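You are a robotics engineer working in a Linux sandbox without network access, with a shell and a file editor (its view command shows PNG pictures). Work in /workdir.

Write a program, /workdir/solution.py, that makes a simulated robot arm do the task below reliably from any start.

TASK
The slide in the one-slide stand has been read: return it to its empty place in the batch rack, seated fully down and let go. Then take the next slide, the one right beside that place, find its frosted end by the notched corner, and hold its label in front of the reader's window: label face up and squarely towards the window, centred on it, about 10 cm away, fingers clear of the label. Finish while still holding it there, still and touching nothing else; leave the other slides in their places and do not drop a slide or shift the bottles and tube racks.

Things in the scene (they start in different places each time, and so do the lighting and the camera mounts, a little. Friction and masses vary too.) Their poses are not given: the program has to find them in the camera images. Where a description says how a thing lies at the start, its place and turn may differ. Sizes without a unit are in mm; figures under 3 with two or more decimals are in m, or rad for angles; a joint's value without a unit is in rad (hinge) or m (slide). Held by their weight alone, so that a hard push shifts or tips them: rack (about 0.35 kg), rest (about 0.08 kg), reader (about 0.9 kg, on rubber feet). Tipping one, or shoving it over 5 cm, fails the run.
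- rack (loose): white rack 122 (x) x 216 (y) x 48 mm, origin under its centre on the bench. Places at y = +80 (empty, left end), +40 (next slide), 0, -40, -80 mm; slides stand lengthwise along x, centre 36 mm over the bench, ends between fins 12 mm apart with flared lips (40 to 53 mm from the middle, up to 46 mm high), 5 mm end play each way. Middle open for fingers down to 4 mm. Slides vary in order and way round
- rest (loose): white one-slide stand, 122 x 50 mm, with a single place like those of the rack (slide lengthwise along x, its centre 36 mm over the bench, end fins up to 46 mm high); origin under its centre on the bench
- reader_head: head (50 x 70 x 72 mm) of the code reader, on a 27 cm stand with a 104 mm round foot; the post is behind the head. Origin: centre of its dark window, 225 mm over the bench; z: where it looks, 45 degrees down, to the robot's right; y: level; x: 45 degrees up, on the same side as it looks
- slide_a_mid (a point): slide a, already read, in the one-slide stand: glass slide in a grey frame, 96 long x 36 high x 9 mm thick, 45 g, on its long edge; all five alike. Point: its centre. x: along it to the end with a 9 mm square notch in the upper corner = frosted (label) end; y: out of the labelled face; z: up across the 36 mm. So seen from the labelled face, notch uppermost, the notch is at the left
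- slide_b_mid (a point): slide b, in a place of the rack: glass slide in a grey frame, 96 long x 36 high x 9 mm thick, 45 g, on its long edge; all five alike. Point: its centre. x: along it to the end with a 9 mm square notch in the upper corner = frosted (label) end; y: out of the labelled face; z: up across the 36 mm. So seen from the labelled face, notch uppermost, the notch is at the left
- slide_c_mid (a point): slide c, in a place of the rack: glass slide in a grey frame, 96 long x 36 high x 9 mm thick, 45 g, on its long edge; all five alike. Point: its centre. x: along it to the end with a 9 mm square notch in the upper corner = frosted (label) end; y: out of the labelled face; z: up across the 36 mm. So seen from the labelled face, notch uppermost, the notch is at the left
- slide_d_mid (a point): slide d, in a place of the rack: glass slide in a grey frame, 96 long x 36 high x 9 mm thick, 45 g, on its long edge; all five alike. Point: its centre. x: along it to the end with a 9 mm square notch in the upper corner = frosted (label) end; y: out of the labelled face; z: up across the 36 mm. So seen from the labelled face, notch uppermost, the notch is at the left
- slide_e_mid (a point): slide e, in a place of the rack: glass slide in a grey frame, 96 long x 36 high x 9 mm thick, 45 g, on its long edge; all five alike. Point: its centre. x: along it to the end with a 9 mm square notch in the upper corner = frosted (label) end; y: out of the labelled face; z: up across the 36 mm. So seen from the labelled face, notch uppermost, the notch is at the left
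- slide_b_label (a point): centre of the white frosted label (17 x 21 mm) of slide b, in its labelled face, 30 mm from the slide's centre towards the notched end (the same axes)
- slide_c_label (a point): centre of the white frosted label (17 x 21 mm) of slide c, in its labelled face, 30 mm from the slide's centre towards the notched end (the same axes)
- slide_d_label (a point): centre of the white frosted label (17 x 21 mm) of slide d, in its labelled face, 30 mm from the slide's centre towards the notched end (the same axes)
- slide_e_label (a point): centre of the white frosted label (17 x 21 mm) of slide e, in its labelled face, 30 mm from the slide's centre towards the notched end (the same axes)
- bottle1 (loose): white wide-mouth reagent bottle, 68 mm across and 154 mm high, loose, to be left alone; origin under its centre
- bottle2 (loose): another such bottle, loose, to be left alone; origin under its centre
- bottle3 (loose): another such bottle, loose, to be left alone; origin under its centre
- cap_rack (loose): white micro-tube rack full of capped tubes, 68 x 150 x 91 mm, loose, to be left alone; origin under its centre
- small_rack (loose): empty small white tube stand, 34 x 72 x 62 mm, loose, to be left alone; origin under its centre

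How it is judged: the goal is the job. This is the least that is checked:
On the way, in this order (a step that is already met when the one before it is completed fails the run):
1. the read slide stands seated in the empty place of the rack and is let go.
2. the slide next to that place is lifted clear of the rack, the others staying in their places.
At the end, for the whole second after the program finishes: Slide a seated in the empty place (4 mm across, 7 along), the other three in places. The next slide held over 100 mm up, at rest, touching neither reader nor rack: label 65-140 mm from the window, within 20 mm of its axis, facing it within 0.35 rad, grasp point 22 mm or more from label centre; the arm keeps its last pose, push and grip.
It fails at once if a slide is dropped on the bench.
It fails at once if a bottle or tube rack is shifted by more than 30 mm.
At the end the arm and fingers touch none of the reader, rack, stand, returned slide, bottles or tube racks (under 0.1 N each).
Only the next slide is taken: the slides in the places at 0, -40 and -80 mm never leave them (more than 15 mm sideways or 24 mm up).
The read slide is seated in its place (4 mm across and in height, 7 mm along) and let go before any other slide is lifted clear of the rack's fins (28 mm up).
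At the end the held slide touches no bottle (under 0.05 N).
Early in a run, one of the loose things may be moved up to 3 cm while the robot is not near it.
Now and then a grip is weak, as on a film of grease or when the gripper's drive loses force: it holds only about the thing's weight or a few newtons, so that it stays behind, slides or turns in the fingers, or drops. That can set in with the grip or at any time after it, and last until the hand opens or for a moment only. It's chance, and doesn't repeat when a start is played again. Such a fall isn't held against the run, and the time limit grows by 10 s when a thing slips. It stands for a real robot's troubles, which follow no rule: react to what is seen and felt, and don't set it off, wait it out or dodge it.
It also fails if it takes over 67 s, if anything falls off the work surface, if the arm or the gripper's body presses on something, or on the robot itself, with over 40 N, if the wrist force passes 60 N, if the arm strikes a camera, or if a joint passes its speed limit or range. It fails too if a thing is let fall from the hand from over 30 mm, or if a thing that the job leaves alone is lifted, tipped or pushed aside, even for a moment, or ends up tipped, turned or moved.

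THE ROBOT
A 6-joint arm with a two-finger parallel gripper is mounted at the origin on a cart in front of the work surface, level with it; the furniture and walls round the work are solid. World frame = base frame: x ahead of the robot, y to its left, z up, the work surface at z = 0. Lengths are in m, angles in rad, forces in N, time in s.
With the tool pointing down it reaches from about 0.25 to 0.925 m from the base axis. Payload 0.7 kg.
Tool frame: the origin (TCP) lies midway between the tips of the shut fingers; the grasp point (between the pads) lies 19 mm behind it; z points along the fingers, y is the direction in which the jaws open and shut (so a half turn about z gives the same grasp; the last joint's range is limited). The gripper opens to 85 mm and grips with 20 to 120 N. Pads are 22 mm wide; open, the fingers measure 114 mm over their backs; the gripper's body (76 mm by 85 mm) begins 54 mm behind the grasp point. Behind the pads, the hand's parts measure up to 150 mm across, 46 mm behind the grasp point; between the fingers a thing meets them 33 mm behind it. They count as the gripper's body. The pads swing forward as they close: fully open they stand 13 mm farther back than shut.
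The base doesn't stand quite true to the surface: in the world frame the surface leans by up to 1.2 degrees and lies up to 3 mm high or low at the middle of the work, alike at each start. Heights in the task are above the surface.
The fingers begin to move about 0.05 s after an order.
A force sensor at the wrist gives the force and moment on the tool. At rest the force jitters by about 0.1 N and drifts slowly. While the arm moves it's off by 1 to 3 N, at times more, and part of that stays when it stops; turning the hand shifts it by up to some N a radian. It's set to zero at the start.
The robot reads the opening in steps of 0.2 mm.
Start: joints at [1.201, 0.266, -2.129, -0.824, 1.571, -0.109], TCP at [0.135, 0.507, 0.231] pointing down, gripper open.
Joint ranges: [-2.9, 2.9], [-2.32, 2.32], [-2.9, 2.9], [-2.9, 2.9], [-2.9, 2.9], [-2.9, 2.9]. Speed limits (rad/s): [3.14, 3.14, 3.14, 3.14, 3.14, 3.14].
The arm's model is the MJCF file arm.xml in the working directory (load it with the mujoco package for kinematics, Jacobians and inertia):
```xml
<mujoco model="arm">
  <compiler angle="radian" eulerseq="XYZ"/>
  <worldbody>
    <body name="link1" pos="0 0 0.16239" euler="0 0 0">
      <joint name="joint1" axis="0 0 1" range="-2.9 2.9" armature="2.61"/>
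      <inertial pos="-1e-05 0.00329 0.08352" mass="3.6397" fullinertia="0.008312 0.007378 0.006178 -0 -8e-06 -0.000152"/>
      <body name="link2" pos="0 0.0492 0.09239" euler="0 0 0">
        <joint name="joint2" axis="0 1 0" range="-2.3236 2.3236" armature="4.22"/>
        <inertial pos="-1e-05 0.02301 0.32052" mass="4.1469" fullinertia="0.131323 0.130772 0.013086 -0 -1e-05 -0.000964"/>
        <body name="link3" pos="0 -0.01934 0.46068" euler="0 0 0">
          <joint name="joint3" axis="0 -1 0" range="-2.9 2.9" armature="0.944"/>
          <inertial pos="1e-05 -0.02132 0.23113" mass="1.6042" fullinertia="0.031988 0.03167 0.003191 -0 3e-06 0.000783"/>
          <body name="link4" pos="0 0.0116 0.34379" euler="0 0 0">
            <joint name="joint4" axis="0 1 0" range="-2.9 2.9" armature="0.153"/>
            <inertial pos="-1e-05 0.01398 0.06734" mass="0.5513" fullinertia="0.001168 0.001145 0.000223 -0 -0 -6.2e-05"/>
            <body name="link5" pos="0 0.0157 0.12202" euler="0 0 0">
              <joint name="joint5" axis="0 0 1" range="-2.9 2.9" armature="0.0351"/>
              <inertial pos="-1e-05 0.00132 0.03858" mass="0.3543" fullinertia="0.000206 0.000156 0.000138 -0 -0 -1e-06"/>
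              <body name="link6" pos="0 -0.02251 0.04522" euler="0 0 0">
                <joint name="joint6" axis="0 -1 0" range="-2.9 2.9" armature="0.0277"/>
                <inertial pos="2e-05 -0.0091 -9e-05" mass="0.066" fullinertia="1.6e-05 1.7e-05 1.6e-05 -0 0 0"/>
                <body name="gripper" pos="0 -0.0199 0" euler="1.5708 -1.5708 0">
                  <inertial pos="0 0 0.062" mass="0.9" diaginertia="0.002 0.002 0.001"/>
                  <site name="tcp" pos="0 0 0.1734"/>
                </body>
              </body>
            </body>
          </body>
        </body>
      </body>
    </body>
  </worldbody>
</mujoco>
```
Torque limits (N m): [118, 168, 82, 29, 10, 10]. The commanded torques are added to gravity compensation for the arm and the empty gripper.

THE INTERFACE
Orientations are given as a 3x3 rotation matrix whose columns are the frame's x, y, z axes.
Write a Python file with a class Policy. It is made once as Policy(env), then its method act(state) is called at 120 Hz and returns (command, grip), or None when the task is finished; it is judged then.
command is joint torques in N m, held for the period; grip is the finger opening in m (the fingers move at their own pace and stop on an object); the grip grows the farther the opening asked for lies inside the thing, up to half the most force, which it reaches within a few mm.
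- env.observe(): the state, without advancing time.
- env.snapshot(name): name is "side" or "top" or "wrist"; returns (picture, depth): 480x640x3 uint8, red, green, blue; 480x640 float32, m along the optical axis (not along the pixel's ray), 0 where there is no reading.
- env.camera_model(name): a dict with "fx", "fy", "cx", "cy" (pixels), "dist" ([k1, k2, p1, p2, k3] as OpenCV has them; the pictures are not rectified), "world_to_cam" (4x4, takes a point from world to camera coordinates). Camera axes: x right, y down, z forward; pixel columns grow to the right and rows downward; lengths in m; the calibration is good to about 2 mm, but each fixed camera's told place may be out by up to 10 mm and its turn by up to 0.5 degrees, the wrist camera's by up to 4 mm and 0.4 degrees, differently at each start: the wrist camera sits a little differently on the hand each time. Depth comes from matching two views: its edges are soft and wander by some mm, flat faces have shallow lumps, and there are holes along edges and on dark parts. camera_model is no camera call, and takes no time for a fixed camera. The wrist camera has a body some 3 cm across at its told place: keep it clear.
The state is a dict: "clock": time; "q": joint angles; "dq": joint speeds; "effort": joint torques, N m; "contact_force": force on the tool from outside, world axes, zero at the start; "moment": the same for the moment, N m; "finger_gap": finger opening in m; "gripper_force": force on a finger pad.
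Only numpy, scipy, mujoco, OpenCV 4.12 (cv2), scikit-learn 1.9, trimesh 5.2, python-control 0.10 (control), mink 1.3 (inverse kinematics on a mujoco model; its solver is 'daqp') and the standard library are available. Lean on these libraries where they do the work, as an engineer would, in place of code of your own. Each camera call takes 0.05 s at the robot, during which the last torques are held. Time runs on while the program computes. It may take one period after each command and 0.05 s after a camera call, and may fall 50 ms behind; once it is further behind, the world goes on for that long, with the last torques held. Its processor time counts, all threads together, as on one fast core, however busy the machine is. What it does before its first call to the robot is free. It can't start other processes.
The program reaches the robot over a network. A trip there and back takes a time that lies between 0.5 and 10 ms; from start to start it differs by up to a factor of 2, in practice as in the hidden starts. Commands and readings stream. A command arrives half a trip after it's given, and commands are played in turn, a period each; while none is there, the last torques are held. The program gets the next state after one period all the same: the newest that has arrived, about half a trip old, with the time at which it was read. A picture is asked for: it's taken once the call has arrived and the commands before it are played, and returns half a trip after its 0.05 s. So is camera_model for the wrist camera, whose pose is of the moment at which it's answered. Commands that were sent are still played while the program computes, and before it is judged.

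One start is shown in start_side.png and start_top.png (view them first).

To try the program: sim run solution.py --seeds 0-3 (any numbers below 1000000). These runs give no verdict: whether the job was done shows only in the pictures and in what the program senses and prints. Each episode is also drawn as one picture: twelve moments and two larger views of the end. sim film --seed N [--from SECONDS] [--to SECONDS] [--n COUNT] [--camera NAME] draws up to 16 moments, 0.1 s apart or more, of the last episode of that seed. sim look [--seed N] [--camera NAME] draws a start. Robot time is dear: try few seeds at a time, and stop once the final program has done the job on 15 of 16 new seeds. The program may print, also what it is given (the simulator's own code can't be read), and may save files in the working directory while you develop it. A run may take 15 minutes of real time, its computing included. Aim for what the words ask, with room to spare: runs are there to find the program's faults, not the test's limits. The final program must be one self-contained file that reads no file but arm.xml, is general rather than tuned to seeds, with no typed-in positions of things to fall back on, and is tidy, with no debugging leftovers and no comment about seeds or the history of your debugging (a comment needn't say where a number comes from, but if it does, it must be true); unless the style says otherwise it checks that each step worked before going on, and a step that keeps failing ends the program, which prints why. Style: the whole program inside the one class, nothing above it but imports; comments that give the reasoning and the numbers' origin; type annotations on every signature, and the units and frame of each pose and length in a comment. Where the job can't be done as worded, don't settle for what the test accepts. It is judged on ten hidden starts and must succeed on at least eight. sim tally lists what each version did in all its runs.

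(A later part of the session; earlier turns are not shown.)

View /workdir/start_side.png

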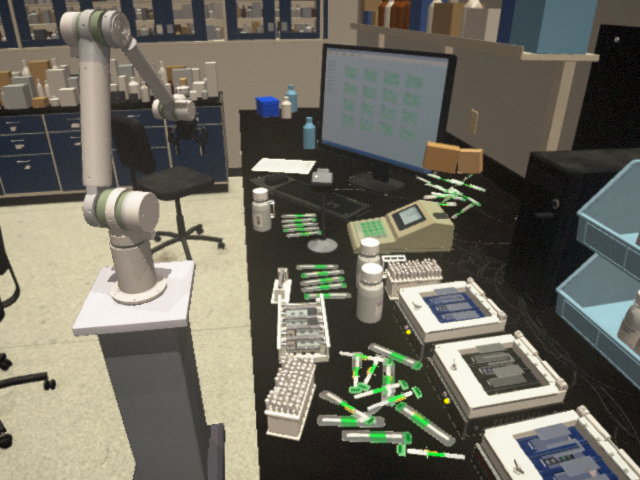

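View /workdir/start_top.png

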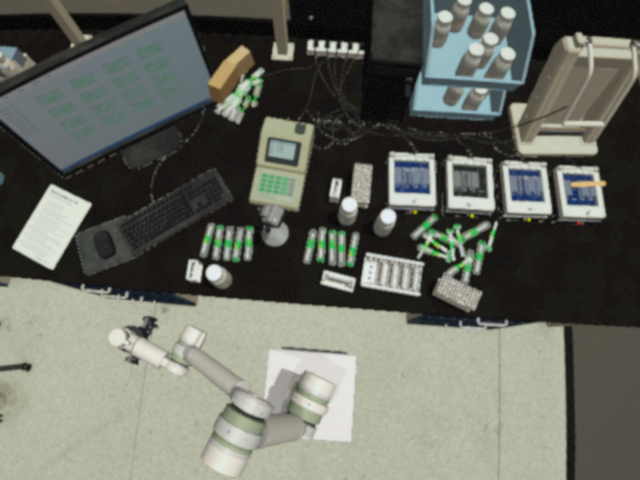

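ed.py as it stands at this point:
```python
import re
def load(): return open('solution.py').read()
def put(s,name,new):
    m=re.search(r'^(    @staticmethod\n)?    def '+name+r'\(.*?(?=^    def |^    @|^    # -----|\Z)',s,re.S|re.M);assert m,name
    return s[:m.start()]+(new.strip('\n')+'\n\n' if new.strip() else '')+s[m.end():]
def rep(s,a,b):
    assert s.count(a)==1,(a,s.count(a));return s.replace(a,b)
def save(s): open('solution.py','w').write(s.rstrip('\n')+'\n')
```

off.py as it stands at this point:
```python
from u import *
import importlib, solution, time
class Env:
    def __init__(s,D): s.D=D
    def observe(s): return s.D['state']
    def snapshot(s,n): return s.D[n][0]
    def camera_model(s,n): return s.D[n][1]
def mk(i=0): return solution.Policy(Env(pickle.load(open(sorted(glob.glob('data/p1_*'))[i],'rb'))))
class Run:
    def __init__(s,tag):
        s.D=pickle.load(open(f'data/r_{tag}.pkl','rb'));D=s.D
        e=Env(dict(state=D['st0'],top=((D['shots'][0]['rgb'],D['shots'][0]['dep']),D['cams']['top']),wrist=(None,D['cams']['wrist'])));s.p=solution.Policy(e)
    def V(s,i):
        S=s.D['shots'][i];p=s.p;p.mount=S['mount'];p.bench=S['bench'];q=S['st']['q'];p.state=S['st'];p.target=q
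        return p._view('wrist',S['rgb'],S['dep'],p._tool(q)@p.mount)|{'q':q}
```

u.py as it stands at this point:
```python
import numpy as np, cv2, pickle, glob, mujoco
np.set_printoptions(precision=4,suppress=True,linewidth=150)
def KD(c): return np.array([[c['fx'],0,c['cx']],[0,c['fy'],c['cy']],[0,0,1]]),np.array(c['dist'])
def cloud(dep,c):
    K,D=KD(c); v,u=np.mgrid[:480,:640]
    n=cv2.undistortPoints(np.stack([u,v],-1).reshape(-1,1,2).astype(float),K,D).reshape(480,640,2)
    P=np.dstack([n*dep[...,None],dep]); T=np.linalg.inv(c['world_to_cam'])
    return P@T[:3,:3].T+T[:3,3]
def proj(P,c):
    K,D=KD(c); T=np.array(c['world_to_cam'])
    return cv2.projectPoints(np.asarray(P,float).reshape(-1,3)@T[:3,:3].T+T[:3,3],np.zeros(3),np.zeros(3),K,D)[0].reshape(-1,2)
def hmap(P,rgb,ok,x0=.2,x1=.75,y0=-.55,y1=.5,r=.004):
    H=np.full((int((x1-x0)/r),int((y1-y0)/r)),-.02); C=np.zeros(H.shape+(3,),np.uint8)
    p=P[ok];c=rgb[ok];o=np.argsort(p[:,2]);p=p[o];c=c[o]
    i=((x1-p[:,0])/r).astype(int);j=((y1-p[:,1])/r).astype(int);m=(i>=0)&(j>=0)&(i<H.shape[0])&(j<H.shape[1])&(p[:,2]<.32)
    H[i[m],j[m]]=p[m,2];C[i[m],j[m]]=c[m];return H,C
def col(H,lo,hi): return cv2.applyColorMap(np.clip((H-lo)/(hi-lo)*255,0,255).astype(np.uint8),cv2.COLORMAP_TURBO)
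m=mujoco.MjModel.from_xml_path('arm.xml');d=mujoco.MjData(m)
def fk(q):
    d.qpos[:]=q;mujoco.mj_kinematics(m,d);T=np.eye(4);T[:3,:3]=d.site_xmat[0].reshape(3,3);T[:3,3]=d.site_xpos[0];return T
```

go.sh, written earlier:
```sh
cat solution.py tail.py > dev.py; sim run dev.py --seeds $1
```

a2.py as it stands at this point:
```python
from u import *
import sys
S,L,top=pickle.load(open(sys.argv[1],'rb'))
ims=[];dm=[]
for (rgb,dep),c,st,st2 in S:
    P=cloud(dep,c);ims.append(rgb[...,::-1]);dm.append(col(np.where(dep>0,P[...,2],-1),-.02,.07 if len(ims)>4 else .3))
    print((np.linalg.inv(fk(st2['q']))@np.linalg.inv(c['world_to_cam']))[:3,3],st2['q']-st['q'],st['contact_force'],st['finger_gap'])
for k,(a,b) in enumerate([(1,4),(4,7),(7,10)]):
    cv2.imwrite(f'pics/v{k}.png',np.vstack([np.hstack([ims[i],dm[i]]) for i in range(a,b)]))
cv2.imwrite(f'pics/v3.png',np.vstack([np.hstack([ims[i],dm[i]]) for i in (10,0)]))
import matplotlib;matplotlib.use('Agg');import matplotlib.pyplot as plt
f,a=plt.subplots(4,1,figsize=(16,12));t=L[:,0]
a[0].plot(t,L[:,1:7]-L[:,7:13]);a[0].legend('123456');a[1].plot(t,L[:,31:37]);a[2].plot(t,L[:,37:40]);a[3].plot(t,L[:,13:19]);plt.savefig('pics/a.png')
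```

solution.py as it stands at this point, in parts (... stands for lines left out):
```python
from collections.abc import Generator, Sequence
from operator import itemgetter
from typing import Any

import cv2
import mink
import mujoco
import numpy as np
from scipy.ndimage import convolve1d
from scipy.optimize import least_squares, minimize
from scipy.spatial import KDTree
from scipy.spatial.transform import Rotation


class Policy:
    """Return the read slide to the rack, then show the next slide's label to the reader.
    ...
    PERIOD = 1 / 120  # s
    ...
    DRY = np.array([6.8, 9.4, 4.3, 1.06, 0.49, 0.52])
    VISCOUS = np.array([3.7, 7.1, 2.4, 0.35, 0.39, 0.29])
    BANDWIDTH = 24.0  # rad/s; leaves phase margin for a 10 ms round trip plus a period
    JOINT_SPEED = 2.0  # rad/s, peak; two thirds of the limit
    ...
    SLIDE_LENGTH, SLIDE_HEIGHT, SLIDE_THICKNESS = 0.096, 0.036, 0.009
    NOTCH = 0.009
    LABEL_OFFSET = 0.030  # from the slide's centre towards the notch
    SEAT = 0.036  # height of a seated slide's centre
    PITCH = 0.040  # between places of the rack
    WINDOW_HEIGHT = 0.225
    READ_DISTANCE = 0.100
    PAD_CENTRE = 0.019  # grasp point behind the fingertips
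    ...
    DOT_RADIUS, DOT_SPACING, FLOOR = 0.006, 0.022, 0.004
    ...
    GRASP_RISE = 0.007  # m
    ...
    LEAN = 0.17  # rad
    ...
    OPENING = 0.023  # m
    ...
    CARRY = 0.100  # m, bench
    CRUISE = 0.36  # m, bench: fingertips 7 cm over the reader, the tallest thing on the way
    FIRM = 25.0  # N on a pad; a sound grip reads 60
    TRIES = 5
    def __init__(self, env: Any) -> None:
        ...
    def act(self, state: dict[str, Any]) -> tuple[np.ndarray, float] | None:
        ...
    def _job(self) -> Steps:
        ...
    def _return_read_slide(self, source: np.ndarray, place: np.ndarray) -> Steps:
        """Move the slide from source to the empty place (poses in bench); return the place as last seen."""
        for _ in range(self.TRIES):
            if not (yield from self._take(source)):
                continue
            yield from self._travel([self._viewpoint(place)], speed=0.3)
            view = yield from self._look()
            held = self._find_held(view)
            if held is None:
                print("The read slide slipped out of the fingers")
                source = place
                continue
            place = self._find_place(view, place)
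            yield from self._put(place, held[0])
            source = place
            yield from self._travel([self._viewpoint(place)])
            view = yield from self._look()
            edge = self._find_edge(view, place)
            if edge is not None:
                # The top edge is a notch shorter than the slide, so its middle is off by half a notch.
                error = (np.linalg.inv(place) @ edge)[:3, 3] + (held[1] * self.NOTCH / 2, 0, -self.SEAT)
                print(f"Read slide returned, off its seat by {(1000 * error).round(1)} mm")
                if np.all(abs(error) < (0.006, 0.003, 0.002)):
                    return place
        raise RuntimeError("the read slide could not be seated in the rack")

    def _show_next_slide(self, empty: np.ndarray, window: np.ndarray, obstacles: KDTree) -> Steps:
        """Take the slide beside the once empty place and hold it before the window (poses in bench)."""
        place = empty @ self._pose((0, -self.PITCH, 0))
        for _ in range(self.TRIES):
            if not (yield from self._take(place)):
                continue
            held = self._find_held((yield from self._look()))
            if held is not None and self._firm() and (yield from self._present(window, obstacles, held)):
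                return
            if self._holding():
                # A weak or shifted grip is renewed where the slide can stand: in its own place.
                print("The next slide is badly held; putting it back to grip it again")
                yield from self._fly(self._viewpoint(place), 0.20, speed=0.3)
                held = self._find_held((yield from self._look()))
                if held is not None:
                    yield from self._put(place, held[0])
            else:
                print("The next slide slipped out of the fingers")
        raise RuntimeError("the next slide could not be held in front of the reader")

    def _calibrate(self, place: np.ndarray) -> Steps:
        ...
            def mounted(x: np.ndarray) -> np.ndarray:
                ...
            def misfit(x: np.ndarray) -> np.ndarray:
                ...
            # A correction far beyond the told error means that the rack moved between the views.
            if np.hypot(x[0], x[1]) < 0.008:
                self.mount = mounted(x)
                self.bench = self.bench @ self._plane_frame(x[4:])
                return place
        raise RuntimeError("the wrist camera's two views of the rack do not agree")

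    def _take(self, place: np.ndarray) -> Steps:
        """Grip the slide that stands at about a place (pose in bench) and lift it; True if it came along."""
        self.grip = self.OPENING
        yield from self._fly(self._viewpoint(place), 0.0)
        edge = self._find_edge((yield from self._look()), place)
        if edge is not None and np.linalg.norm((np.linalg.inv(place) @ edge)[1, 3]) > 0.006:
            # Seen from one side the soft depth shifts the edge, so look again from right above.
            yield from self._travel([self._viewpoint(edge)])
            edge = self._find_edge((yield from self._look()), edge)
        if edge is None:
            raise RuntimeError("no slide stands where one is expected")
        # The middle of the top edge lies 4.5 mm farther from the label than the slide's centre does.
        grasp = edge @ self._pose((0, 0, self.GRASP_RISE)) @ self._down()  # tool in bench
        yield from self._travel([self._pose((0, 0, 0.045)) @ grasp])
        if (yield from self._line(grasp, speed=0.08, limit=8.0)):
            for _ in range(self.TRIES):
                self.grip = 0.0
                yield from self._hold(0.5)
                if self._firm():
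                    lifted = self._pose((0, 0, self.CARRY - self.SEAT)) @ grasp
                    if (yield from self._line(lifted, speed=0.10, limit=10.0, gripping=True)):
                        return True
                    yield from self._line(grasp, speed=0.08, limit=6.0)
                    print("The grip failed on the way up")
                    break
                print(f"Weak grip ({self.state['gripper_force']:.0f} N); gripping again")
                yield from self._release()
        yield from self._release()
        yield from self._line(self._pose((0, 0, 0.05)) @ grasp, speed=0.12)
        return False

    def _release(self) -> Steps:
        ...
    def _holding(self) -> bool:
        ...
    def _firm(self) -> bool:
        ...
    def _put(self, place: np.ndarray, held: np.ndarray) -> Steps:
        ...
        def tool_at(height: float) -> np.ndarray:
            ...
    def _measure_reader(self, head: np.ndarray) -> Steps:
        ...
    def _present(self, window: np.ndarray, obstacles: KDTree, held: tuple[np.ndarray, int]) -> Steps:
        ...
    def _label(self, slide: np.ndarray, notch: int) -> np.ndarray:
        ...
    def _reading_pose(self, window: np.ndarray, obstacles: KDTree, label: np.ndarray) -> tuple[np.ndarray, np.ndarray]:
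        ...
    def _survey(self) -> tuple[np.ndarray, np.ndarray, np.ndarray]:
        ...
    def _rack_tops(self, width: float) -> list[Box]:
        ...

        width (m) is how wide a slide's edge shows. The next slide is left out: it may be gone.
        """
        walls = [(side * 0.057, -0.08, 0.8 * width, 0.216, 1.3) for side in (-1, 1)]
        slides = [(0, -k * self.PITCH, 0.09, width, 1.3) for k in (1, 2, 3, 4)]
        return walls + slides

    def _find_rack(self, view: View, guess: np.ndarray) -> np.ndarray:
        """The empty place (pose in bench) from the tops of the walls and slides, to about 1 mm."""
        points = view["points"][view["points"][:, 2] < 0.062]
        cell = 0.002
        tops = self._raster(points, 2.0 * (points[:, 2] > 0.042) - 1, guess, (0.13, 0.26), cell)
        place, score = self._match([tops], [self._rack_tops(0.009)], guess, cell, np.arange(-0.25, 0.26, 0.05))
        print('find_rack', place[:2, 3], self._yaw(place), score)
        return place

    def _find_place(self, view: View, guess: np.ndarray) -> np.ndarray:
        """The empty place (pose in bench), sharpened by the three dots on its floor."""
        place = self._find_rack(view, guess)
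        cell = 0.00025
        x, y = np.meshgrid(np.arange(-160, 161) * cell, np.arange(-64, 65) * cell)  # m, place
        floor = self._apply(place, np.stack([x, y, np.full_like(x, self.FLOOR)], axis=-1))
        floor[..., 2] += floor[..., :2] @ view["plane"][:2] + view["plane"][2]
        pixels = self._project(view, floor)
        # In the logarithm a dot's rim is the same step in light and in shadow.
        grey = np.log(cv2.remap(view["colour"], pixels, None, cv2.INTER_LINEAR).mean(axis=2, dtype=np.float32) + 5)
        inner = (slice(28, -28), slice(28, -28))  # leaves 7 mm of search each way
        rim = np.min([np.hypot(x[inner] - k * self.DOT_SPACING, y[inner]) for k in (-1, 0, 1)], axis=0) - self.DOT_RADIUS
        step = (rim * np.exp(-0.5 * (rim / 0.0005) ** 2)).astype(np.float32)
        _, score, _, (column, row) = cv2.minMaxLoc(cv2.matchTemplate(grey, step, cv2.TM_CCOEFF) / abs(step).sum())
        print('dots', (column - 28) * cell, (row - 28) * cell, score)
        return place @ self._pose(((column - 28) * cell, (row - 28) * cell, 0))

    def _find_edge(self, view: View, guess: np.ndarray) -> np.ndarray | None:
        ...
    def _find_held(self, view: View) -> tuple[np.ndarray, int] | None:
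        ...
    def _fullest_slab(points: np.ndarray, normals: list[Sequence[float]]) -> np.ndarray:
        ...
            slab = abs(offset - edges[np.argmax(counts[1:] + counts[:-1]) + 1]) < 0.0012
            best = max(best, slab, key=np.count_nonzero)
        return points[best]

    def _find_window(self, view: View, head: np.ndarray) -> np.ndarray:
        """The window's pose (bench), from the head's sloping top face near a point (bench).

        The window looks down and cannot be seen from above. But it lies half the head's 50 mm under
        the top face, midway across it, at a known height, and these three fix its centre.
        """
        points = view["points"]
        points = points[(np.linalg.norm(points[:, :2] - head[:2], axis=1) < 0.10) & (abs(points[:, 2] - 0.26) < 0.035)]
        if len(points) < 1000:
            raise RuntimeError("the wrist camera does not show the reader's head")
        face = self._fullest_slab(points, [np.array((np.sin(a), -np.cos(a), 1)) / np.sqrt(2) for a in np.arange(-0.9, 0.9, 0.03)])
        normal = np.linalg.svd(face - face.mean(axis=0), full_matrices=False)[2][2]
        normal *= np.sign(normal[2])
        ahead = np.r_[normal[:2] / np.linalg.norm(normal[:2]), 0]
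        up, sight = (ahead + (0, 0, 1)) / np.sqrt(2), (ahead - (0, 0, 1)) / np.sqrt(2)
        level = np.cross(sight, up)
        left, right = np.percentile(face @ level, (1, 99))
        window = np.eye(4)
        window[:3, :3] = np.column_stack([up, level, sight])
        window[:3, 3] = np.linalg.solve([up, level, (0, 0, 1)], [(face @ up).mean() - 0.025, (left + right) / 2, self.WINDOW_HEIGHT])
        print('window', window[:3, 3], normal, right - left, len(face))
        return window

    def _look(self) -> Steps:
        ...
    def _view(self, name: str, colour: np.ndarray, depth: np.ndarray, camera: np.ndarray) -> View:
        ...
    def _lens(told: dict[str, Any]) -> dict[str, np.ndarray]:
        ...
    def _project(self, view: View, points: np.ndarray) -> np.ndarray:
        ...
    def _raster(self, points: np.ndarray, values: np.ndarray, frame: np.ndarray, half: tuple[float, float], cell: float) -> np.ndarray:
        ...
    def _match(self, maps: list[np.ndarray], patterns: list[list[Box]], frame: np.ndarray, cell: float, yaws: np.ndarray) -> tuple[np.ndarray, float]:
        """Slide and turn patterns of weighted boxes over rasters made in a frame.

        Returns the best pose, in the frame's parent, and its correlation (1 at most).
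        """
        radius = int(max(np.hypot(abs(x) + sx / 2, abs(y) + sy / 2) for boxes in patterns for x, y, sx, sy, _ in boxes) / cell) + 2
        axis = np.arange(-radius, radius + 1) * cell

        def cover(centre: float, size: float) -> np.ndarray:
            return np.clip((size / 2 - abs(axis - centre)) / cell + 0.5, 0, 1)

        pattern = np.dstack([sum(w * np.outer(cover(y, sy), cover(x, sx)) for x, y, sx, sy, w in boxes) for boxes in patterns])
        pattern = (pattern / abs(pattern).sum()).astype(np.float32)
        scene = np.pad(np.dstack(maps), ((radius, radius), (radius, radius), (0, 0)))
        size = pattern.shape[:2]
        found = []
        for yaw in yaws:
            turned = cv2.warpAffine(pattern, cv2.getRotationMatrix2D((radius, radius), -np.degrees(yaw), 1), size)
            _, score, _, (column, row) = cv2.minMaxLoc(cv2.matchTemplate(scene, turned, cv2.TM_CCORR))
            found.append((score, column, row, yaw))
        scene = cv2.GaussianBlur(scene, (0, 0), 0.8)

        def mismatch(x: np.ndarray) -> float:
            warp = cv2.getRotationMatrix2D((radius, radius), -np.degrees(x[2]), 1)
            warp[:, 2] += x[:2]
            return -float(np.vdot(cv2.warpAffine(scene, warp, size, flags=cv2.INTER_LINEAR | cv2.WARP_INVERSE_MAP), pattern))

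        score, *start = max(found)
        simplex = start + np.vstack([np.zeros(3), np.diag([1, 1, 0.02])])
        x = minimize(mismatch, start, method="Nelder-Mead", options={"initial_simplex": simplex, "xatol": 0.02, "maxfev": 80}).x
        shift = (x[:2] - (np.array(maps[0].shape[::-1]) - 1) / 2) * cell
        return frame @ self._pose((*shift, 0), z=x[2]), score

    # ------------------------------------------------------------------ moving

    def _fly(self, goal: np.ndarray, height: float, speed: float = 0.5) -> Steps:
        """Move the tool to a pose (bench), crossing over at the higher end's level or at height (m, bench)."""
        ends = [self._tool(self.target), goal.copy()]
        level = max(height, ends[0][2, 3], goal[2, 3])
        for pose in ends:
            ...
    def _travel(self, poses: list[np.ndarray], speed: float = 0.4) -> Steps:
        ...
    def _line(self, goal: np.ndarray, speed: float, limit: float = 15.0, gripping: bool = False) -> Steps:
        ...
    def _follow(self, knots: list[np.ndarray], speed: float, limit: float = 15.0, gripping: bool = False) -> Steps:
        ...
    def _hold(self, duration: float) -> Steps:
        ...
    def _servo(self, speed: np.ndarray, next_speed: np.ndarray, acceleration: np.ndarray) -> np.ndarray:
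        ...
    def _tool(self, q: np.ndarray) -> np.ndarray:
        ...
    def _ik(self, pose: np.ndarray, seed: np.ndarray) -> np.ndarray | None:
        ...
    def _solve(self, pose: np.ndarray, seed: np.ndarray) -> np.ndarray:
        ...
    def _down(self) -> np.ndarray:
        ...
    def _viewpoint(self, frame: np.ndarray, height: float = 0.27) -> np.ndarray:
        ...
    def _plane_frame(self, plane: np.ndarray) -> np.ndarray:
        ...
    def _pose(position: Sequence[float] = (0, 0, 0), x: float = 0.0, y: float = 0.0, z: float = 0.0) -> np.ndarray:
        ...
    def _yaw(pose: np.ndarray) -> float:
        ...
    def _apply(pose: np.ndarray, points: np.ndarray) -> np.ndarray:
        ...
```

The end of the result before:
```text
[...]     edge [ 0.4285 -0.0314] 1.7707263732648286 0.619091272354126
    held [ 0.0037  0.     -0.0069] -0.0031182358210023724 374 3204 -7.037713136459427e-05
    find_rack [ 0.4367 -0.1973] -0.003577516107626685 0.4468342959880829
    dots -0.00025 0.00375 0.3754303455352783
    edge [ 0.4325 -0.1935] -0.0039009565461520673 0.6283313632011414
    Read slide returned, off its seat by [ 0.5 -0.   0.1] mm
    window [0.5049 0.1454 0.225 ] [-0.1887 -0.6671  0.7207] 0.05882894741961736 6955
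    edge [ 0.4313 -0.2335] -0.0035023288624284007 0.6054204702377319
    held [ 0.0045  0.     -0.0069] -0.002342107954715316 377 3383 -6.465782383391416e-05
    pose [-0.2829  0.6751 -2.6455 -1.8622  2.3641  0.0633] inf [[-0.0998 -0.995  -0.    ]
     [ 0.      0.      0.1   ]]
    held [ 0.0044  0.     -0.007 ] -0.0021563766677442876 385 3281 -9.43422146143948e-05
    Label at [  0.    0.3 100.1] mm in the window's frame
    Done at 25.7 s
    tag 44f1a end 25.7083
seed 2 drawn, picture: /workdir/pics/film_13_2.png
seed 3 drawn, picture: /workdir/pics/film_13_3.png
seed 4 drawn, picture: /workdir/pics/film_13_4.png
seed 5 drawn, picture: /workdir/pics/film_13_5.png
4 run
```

```bash
cd /workdir; python - <<'E'
from ed import *
s=load()
s=rep(s,"import least_squares, minimize","import least_squares")
a=s.index("        scene = cv2.GaussianBlur(scene");b=s.index("    # ------------------------------------------------------------------ moving")
s=s[:a]+'''        score, column, row, yaw = max(found)
        shift = ((column, row) - (np.array(maps[0].shape[::-1]) - 1) / 2) * cell
        return frame @ self._pose((*shift, 0), z=yaw), score

'''+s[b:]
s=put(s,'_find_rack','''
    def _find_rack(self, view: View, guess: np.ndarray) -> np.ndarray:
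        """The empty place (pose in bench) from the tops of the walls and slides; good to 5 mm across."""
        points = view["points"][view["points"][:, 2] < 0.062]
        cell = 0.002
        tops = self._raster(points, 2.0 * (points[:, 2] > 0.044) - 1, guess, (0.13, 0.26), cell)
        place, score = self._match([tops], [self._rack_tops(0.009)], guess, cell, np.arange(-0.25, 0.26, 0.05))
        if score < 0.2:
            raise RuntimeError("the wrist camera does not show the rack")
        # The two long walls, 48 mm high, give the turn more finely than the pattern's steps.
        for _ in range(3):
            x, y, z = self._apply(np.linalg.inv(place), points[points[:, 2] > 0.046]).T
            wall = (z < 0.050) & (abs(abs(x) - 0.058) < 0.006) & (abs(y + 0.08) < 0.10)
            slope, offset, _ = np.linalg.lstsq(np.c_[y, np.ones_like(y), np.sign(x)][wall], x[wall], rcond=None)[0]
            place = place @ self._pose((offset, 0, 0), z=-np.arctan(slope))
        print('find_rack', place[:2, 3], self._yaw(place), score)
        return place
''')
s=rep(s,"np.arange(-160, 161) * cell, np.arange(-64, 65) * cell","np.arange(-176, 177) * cell, np.arange(-80, 81) * cell")
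s=rep(s,"inner = (slice(28, -28), slice(28, -28))  # leaves 7 mm of search each way","margin = 48  # cells: 12 mm of search each way\n        inner = (slice(margin, -margin), slice(margin, -margin))")
s=rep(s,"        return place @ self._pose(((column - 28)",'''        if score < 0.17:  # a true match scores 0.25 or more
            raise RuntimeError("the floor of the rack's empty place is not in view")
        return place @ self._pose(((column - 28)''')
s=s.replace("- 28)","- margin)")
s=put(s,'_find_edge','''
    def _find_edge(self, view: View, guess: np.ndarray, across: float) -> np.ndarray | None:
        """A slide standing no more than across (m) to the side of a place (pose in bench), or None.

        Returns the pose (bench) half a slide's height under the middle of its top edge.
        """
        guess = self._pose((*guess[:2, 3], 0), z=self._yaw(guess))
        points = view["points"][view["points"][:, 2] < 0.075]
        cell = 0.001
        # Seated slides reach 54 mm and nothing else of rack or stand passes 48 mm.
        tops = self._raster(points, 2.0 * (points[:, 2] > 0.0505) - 1, guess, (0.10, across + 0.009), cell)
        strip = [(0, 0, 0.087, 0.009, 2.0), (0, 0, 0.097, 0.018, -1.0)]
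        pose, score = self._match([tops], [strip], guess, cell, np.arange(-0.4, 0.41, 0.05))
        if score < 0.4:  # a true match scores about 0.6
            return None
        for _ in range(2):
            x, y, z = self._apply(np.linalg.inv(pose), points[points[:, 2] > 0.0515]).T
            top = (abs(x) < 0.040) & (abs(y) < 0.008)
            slope, offset = np.polyfit(x[top], y[top], 1)
            pose = pose @ self._pose((0, offset, 0), z=np.arctan(slope))
        print('edge', pose[:2, 3], self._yaw(pose), score)
        return pose @ self._pose((0, 0, np.median(z[top]) - self.SLIDE_HEIGHT / 2))
''')
s=rep(s,"self._find_edge(view, place)","self._find_edge(view, place, self.IN_RACK)")
s=rep(s,"self._find_edge((yield from self._look()), place)","self._find_edge((yield from self._look()), place, across)")
s=rep(s,"self._find_edge((yield from self._look()), edge)","self._find_edge((yield from self._look()), edge, self.IN_RACK)")
s=rep(s,'def _take(self, place: np.ndarray) -> Steps:\n        """Grip the slide that stands at about a place (pose in bench) and lift it; True if it came along."""','def _take(self, place: np.ndarray, across: float) -> Steps:\n        """Grip and lift the slide within across (m) of a place (pose in bench); True if it came along."""')
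s=rep(s,"self._take(source)","self._take(source, self.IN_RACK if source is place else 0.055)")
s=rep(s,"self._take(place)","self._take(place, self.IN_RACK)")
s=rep(s,"    TRIES = 5\n","    IN_RACK = 0.012  # m; a sideways search this narrow cannot mistake a neighbour for the slide\n    TRIES = 5\n")
save(s)
E
cat > t5.py <<'E'
from off import *
ims=[]
for t,ir in (('b2aac',8),('b0fc9',8),('c49af',6),('44f1a',6),('922be',9)):
    r=Run(t);p=r.p;place,stand,head=p._survey()
    for i in (1,2): place=p._find_place(r.V(i),place)
    p._find_edge(r.V(3),stand,.055)
    p._find_edge(r.V(1),place@p._pose((0,-.04,0)),.012)
    for ir in range(len(r.D['shots'])):
        if fk(r.D['shots'][ir]['st']['q'])[2,3]>.3:break
    w=p._find_window(r.V(ir),head)
    v=r.V(-1);c=v['colour'][v['valid']].astype(int);P=p._apply(np.linalg.inv(w),v['points'])*1e3
    k=(c[:,0]>c[:,1]+8)&(np.linalg.norm(P,axis=1)<60)
    if k.sum()>100:print('RED',k.sum(),np.percentile(P[k],(1,99),axis=0).T.round(1).tolist())
    im=cv2.convertScaleAbs(v['colour'][...,::-1],alpha=2);u=p._project(v,p._apply(w,np.array([[0,0,0.],[.018,.028,0],[.018,-.028,0],[-.018,.028,0],[-.018,-.028,0]])))
    for a in u:cv2.circle(im,(int(a[0]),int(a[1])),3,(0,255,0),-1)
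    ims.append(im)
ims.append(im*0);cv2.imwrite('pics/a.png',np.vstack([np.hstack(ims[:3]),np.hstack(ims[3:])]))
E
python t5.py
```

View /workdir/pics/a.png

```text
rack [ 0.495 -0.21 ] -0.19999999999999907 0.7579749822616577
stand [ 0.44 -0.02] 1.6999999999999997 0.7856771349906921
head [array([0.5575, 0.1898, 0.25  ])]
find_rack [ 0.486  -0.2102] -0.18730567705004497 0.4832194447517395
dots -0.00025 0.00375 0.34691017866134644
find_rack [ 0.491  -0.2094] -0.188190595324005 0.4179166853427887
dots -0.00025 0.00025 0.3549959063529968
edge [ 0.434  -0.0258] 1.7094039101312724 0.6265641450881958
edge [ 0.4769 -0.2449] -0.18219757711067605 0.5909634828567505
window [0.5497 0.1566 0.225 ] [-0.2216 -0.6601  0.7177] 0.05841602534182205 6468
RED 10373 [[-14.0, 18.6], [-23.5, 25.7], [0.7, 2.8]]
rack [ 0.45 -0.17] 0.2000000000000013 0.6667495965957642
stand [ 0.425 -0.04 ] 1.4999999999999993 0.7700223922729492
head [array([0.5807, 0.1377, 0.25  ])]
find_rack [ 0.4494 -0.1803] 0.18272053165358093 0.45287540555000305
dots 0.0 0.00375 0.26151561737060547
find_rack [ 0.4506 -0.1824] 0.1825636808200633 0.36725571751594543
dots 0.0 0.00125 0.25689026713371277
edge [ 0.4283 -0.0573] 1.530606522926028 0.6113021373748779
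edge [ 0.4585 -0.2144] 0.17673931082899091 0.554389238357544
window [0.6136 0.0903 0.225 ] [ 0.0215 -0.6936  0.72  ] 0.05819848880350442 7160
RED 5291 [[-13.5, 19.1], [-24.4, 24.6], [1.1, 3.3]]
rack [ 0.455 -0.205] -0.09999999999999896 0.7002869844436646
stand [ 0.43 -0.04] 1.5999999999999994 0.8254317045211792
head [array([0.4927, 0.1529, 0.25  ])]
find_rack [ 0.4496 -0.1904] -0.11672948678036779 0.49640053510665894
dots 0.0 0.001 0.35384345054626465
find_rack [ 0.4514 -0.1916] -0.11802024078590427 0.44577112793922424
dots 0.0 0.00175 0.35969898104667664
edge [ 0.4311 -0.035 ] 1.549154074534551 0.6165465116500854
edge [ 0.4409 -0.2288] -0.11510508032480372 0.6680766344070435
window [0.5191 0.1319 0.225 ] [ 0.047  -0.6962  0.7163] 0.06002441876032988 7408
RED 9509 [[-12.1, 20.0], [-24.6, 24.3], [2.1, 4.2]]
rack [ 0.44  -0.195] 1.1102230246251565e-15 0.6252999305725098
stand [ 0.43  -0.025] 1.7999999999999996 0.6689809560775757
head [array([0.5312, 0.1557, 0.25  ])]
find_rack [ 0.4389 -0.199 ] -0.007817559339137524 0.44491907954216003
dots -0.00025 0.003 0.3262197971343994
find_rack [ 0.439 -0.192] -0.010260769716780554 0.44145655632019043
dots -0.00025 0.00075 0.4375714957714081
edge [ 0.4285 -0.0315] 1.7797994416742473 0.6134592890739441
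edge [ 0.4343 -0.2356] 0.004434836398391476 0.5619022250175476
window [0.5049 0.1454 0.225 ] [-0.1887 -0.6671  0.7207] 0.05882894741961736 6955
RED 8982 [[-14.6, 17.8], [-23.1, 25.9], [-1.5, 0.8]]
rack [ 0.445 -0.205] 1.1102230246251565e-15 0.7828408479690552
stand [ 0.425 -0.02 ] 1.7999999999999996 0.8427692651748657
head [array([0.551 , 0.1631, 0.25  ])]
find_rack [ 0.4511 -0.211 ] 0.014073016227417775 0.2870158851146698
dots 0.00125 0.0032500000000000003 0.28007858991622925
find_rack [ 0.4527 -0.2077] 0.017119946342895192 0.38768240809440613
dots 0.0 0.001 0.28508779406547546
edge [ 0.4335 -0.0242] 1.784638224898232 0.619033932685852
edge [ 0.4574 -0.2469] 0.016432863286691198 0.5762028694152832
window [0.5797 0.1308 0.225 ] [-0.0234 -0.6935  0.72  ] 0.05921320051155854 7396
```

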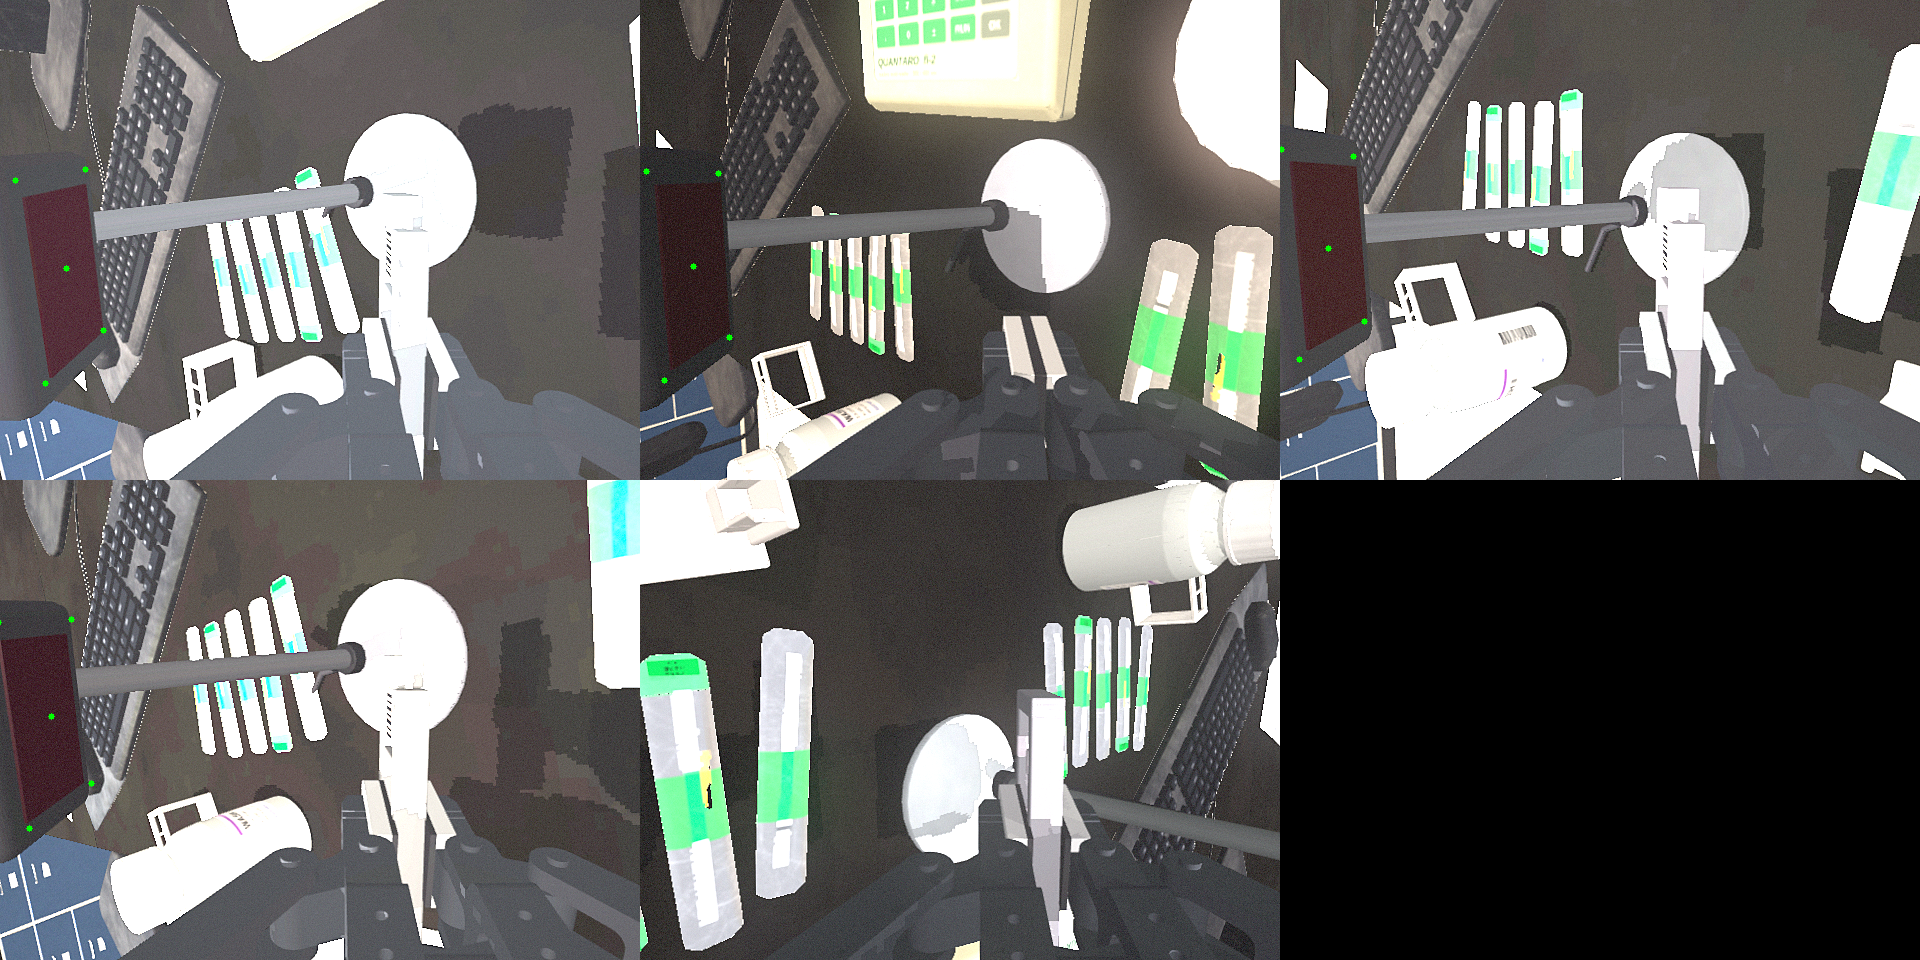

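```bash
cd /workdir; python - <<'E'
from ed import *
s=load()
s=rep(s,"(face @ up).mean() - 0.025","(face @ up).mean() - 0.023")
s=rep(s,"But it lies half the head's 50 mm under\n        the top face, midway across it, at a known height, and these three fix its centre.","But its centre lies 23 mm under the\n        top face (measured in pictures that show both), midway across it, and at a known height.")
save(s)
E
cat > ev.py <<'E'
from u import *
import sys,os
for f in sorted(glob.glob('data/r_*'),key=os.path.getmtime)[-int(sys.argv[1]):]:
    L=pickle.load(open(f,'rb'))['log'];t=L[:,0];F=L[:,20];out=[]
    for i in np.where((F[1:]>25)&(F[:-1]<=25)&(L[1:,19]>.004))[0]:out.append((t[i],'up'))
    for i in np.where((F[1:]<25)&(F[:-1]>=25)&(L[1:,21]==0))[0]:out.append((t[i],f'WEAK z={fk(L[i,7:13])[2,3]:.3f} F={F[min(i+25,len(F)-1)]:.1f}'))
    for i in np.where((L[1:,19]<.004)&(L[:-1,19]>=.004))[0]:out.append((t[i],'EMPTY'))
    print(f,[(round(float(a),2),b) for a,b in sorted(out)])
E
sh go.sh 6-13 | grep -vE "^    (edge|dots|find_rack|rack|stand|head|held|calib|window| \[)"; python ev.py 14
```

```text
seed 6: ran (27.15 s, 0.9 s of it while the program computed)
  peaks (forces smoothed over 0.04 s; joint_speed as a share of its limit): {'wrist_N': 6.21, 'joint_speed': 0.64}
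  printed:
    Read slide returned, off its seat by [-0.5 -0.3 -0.4] mm
    pose [-0.2989  0.6794 -2.1013 -1.1808  2.4321 -0.4097] 0.01603794086771724 [[ 0.1987 -0.9801  0.    ]
    Label at [  0.2   0.2 100.1] mm in the window's frame
    Done at 25.8 s
    tag 8dbbb end 25.8417
seed 7: ran (27.32 s, 0.86 s of it while the program computed)
  peaks (forces smoothed over 0.04 s; joint_speed as a share of its limit): {'wrist_N': 5.37, 'joint_speed': 0.63}
  printed:
    Read slide returned, off its seat by [-0.5 -0.1 -0.5] mm
    pose [-0.3348  0.6127 -2.5226 -1.6104  2.381  -0.1256] inf [[ 0.  -1.  -0. ]
    Label at [ 0.3 -0.  99.9] mm in the window's frame
    Done at 26.0 s
    tag cf356 end 26.0083
seed 8: ran (26.74 s, 0.89 s of it while the program computed)
  peaks (forces smoothed over 0.04 s; joint_speed as a share of its limit): {'wrist_N': 4.71, 'joint_speed': 0.64}
  printed:
    Read slide returned, off its seat by [-0.5 -0.4 -0.2] mm
    pose [-0.394   0.4645 -2.4477 -1.1082  2.352  -0.5177] inf [[ 0.  -1.  -0. ]
    Label at [  0.3   0.5 100.1] mm in the window's frame
    Done at 25.4 s
    tag 6c9fd end 25.4333
seed 9: ran (33.0 s, 0.93 s of it while the program computed)
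  peaks (forces smoothed over 0.04 s; joint_speed as a share of its limit): {'wrist_N': 9.4, 'joint_speed': 0.63}
  printed:
    Weak grip (4 N); gripping again
    The grip failed on the way up
    Read slide returned, off its seat by [ 0.5 -0.4 -0.1] mm
    pose [-0.2655  0.5377 -2.1842 -0.9037  2.3451 -0.5407] inf [[ 0.  -1.  -0. ]
    Label at [  0.1   0.1 100. ] mm in the window's frame
    Done at 31.7 s
    tag c90b0 end 31.7
seed 10: ran (27.54 s, 0.94 s of it while the program computed)
  peaks (forces smoothed over 0.04 s; joint_speed as a share of its limit): {'wrist_N': 2.81, 'joint_speed': 0.64}
  printed:
    Read slide returned, off its seat by [ 0.5 -0.2 -0.1] mm
    pose [-0.2098  0.5259 -1.9755 -0.3967  2.1938  2.4911] 0.05511472266430061 [[ 0.  -1.   0. ]
    Label at [  0.2   0.  100.1] mm in the window's frame
    Done at 26.2 s
    tag 221e9 end 26.2333
seed 11: ran (28.66 s, 0.83 s of it while the program computed)
  peaks (forces smoothed over 0.04 s; joint_speed as a share of its limit): {'wrist_N': 8.25, 'joint_speed': 0.64}
  printed:
    Weak grip (3 N); gripping again
    Read slide returned, off its seat by [ 0.5 -0.5 -0.3] mm
    pose [-0.2711  0.4108 -2.2907 -0.6737  2.2537  2.6222] 0.05582664271989588 [[ 0.  -1.   0. ]
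    Label at [  0.1   0.1 100. ] mm in the window's frame
    Done at 27.4 s
    tag af03c end 27.3583
seed 12: ran (30.37 s, 0.46 s of it while the program computed)
  peaks (forces smoothed over 0.04 s; joint_speed as a share of its limit): {'wrist_N': 10.43, 'joint_speed': 0.64}
  printed:
    The grip failed on the way up
    The grip failed on the way up
    The grip failed on the way up
    Weak grip (5 N); gripping again
    The grip failed on the way up
    The grip failed on the way up
    Stopped at 29.1 s: the read slide could not be seated in the rack
    tag f3923 end 29.0667
seed 13: ran (27.07 s, 0.82 s of it while the program computed)
  peaks (forces smoothed over 0.04 s; joint_speed as a share of its limit): {'wrist_N': 2.65, 'joint_speed': 0.63}
  printed:
    Read slide returned, off its seat by [ 0.5 -0.3  0.1] mm
    pose [-0.3382  0.5693 -2.0365 -0.7191  2.325  -0.6399] 0.028066358004506117 [[ 0.  -1.  -0. ]
    Label at [  0.2   0.1 100.1] mm in the window's frame
    Done at 25.8 s
    tag ce49b end 25.7583
seed 6 drawn, picture: /workdir/pics/film_21_6.png
seed 7 drawn, picture: /workdir/pics/film_21_7.png
seed 8 drawn, picture: /workdir/pics/film_21_8.png
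seed 9 drawn, picture: /workdir/pics/film_21_9.png
seed 10 drawn, picture: /workdir/pics/film_21_10.png
seed 11 drawn, picture: /workdir/pics/film_21_11.png
seed 12 drawn, picture: /workdir/pics/film_21_12.png
seed 13 drawn, picture: /workdir/pics/film_21_13.png
8 run
data/r_b0fc9.pkl [(13.94, 'up'), (29.34, 'up'), (29.62, 'WEAK z=0.025 F=2.4'), (30.41, 'EMPTY')]
data/r_b2aac.pkl [(13.23, 'up'), (13.52, 'WEAK z=0.025 F=2.1'), (14.3, 'EMPTY'), (29.89, 'up')]
data/r_c49af.pkl [(8.53, 'up'), (21.02, 'up')]
data/r_44f1a.pkl [(8.56, 'up'), (21.09, 'up')]
data/r_922be.pkl [(8.57, 'up'), (17.74, 'up'), (29.6, 'up')]
data/r_cf4e9.pkl [(9.0, 'up'), (18.57, 'up'), (28.12, 'up'), (36.7, 'up'), (49.27, 'up')]
data/r_6c9fd.pkl [(8.61, 'up'), (21.01, 'up')]
data/r_cf356.pkl [(8.97, 'up'), (21.56, 'up')]
data/r_8dbbb.pkl [(8.94, 'up'), (21.44, 'up')]
data/r_c90b0.pkl [(8.97, 'up'), (9.24, 'WEAK z=0.025 F=0.0'), (9.77, 'up'), (14.98, 'up'), (27.34, 'up')]
data/r_221e9.pkl [(8.43, 'up'), (21.28, 'up')]
data/r_af03c.pkl [(9.19, 'up'), (9.47, 'WEAK z=0.022 F=0.0'), (9.99, 'up'), (22.39, 'up')]
data/r_f3923.pkl [(8.23, 'up'), (12.78, 'up'), (17.32, 'up'), (21.87, 'up'), (22.14, 'WEAK z=0.027 F=0.0'), (22.67, 'up'), (27.22, 'up')]
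data/r_ce49b.pkl [(9.09, 'up'), (21.49, 'up')]
```

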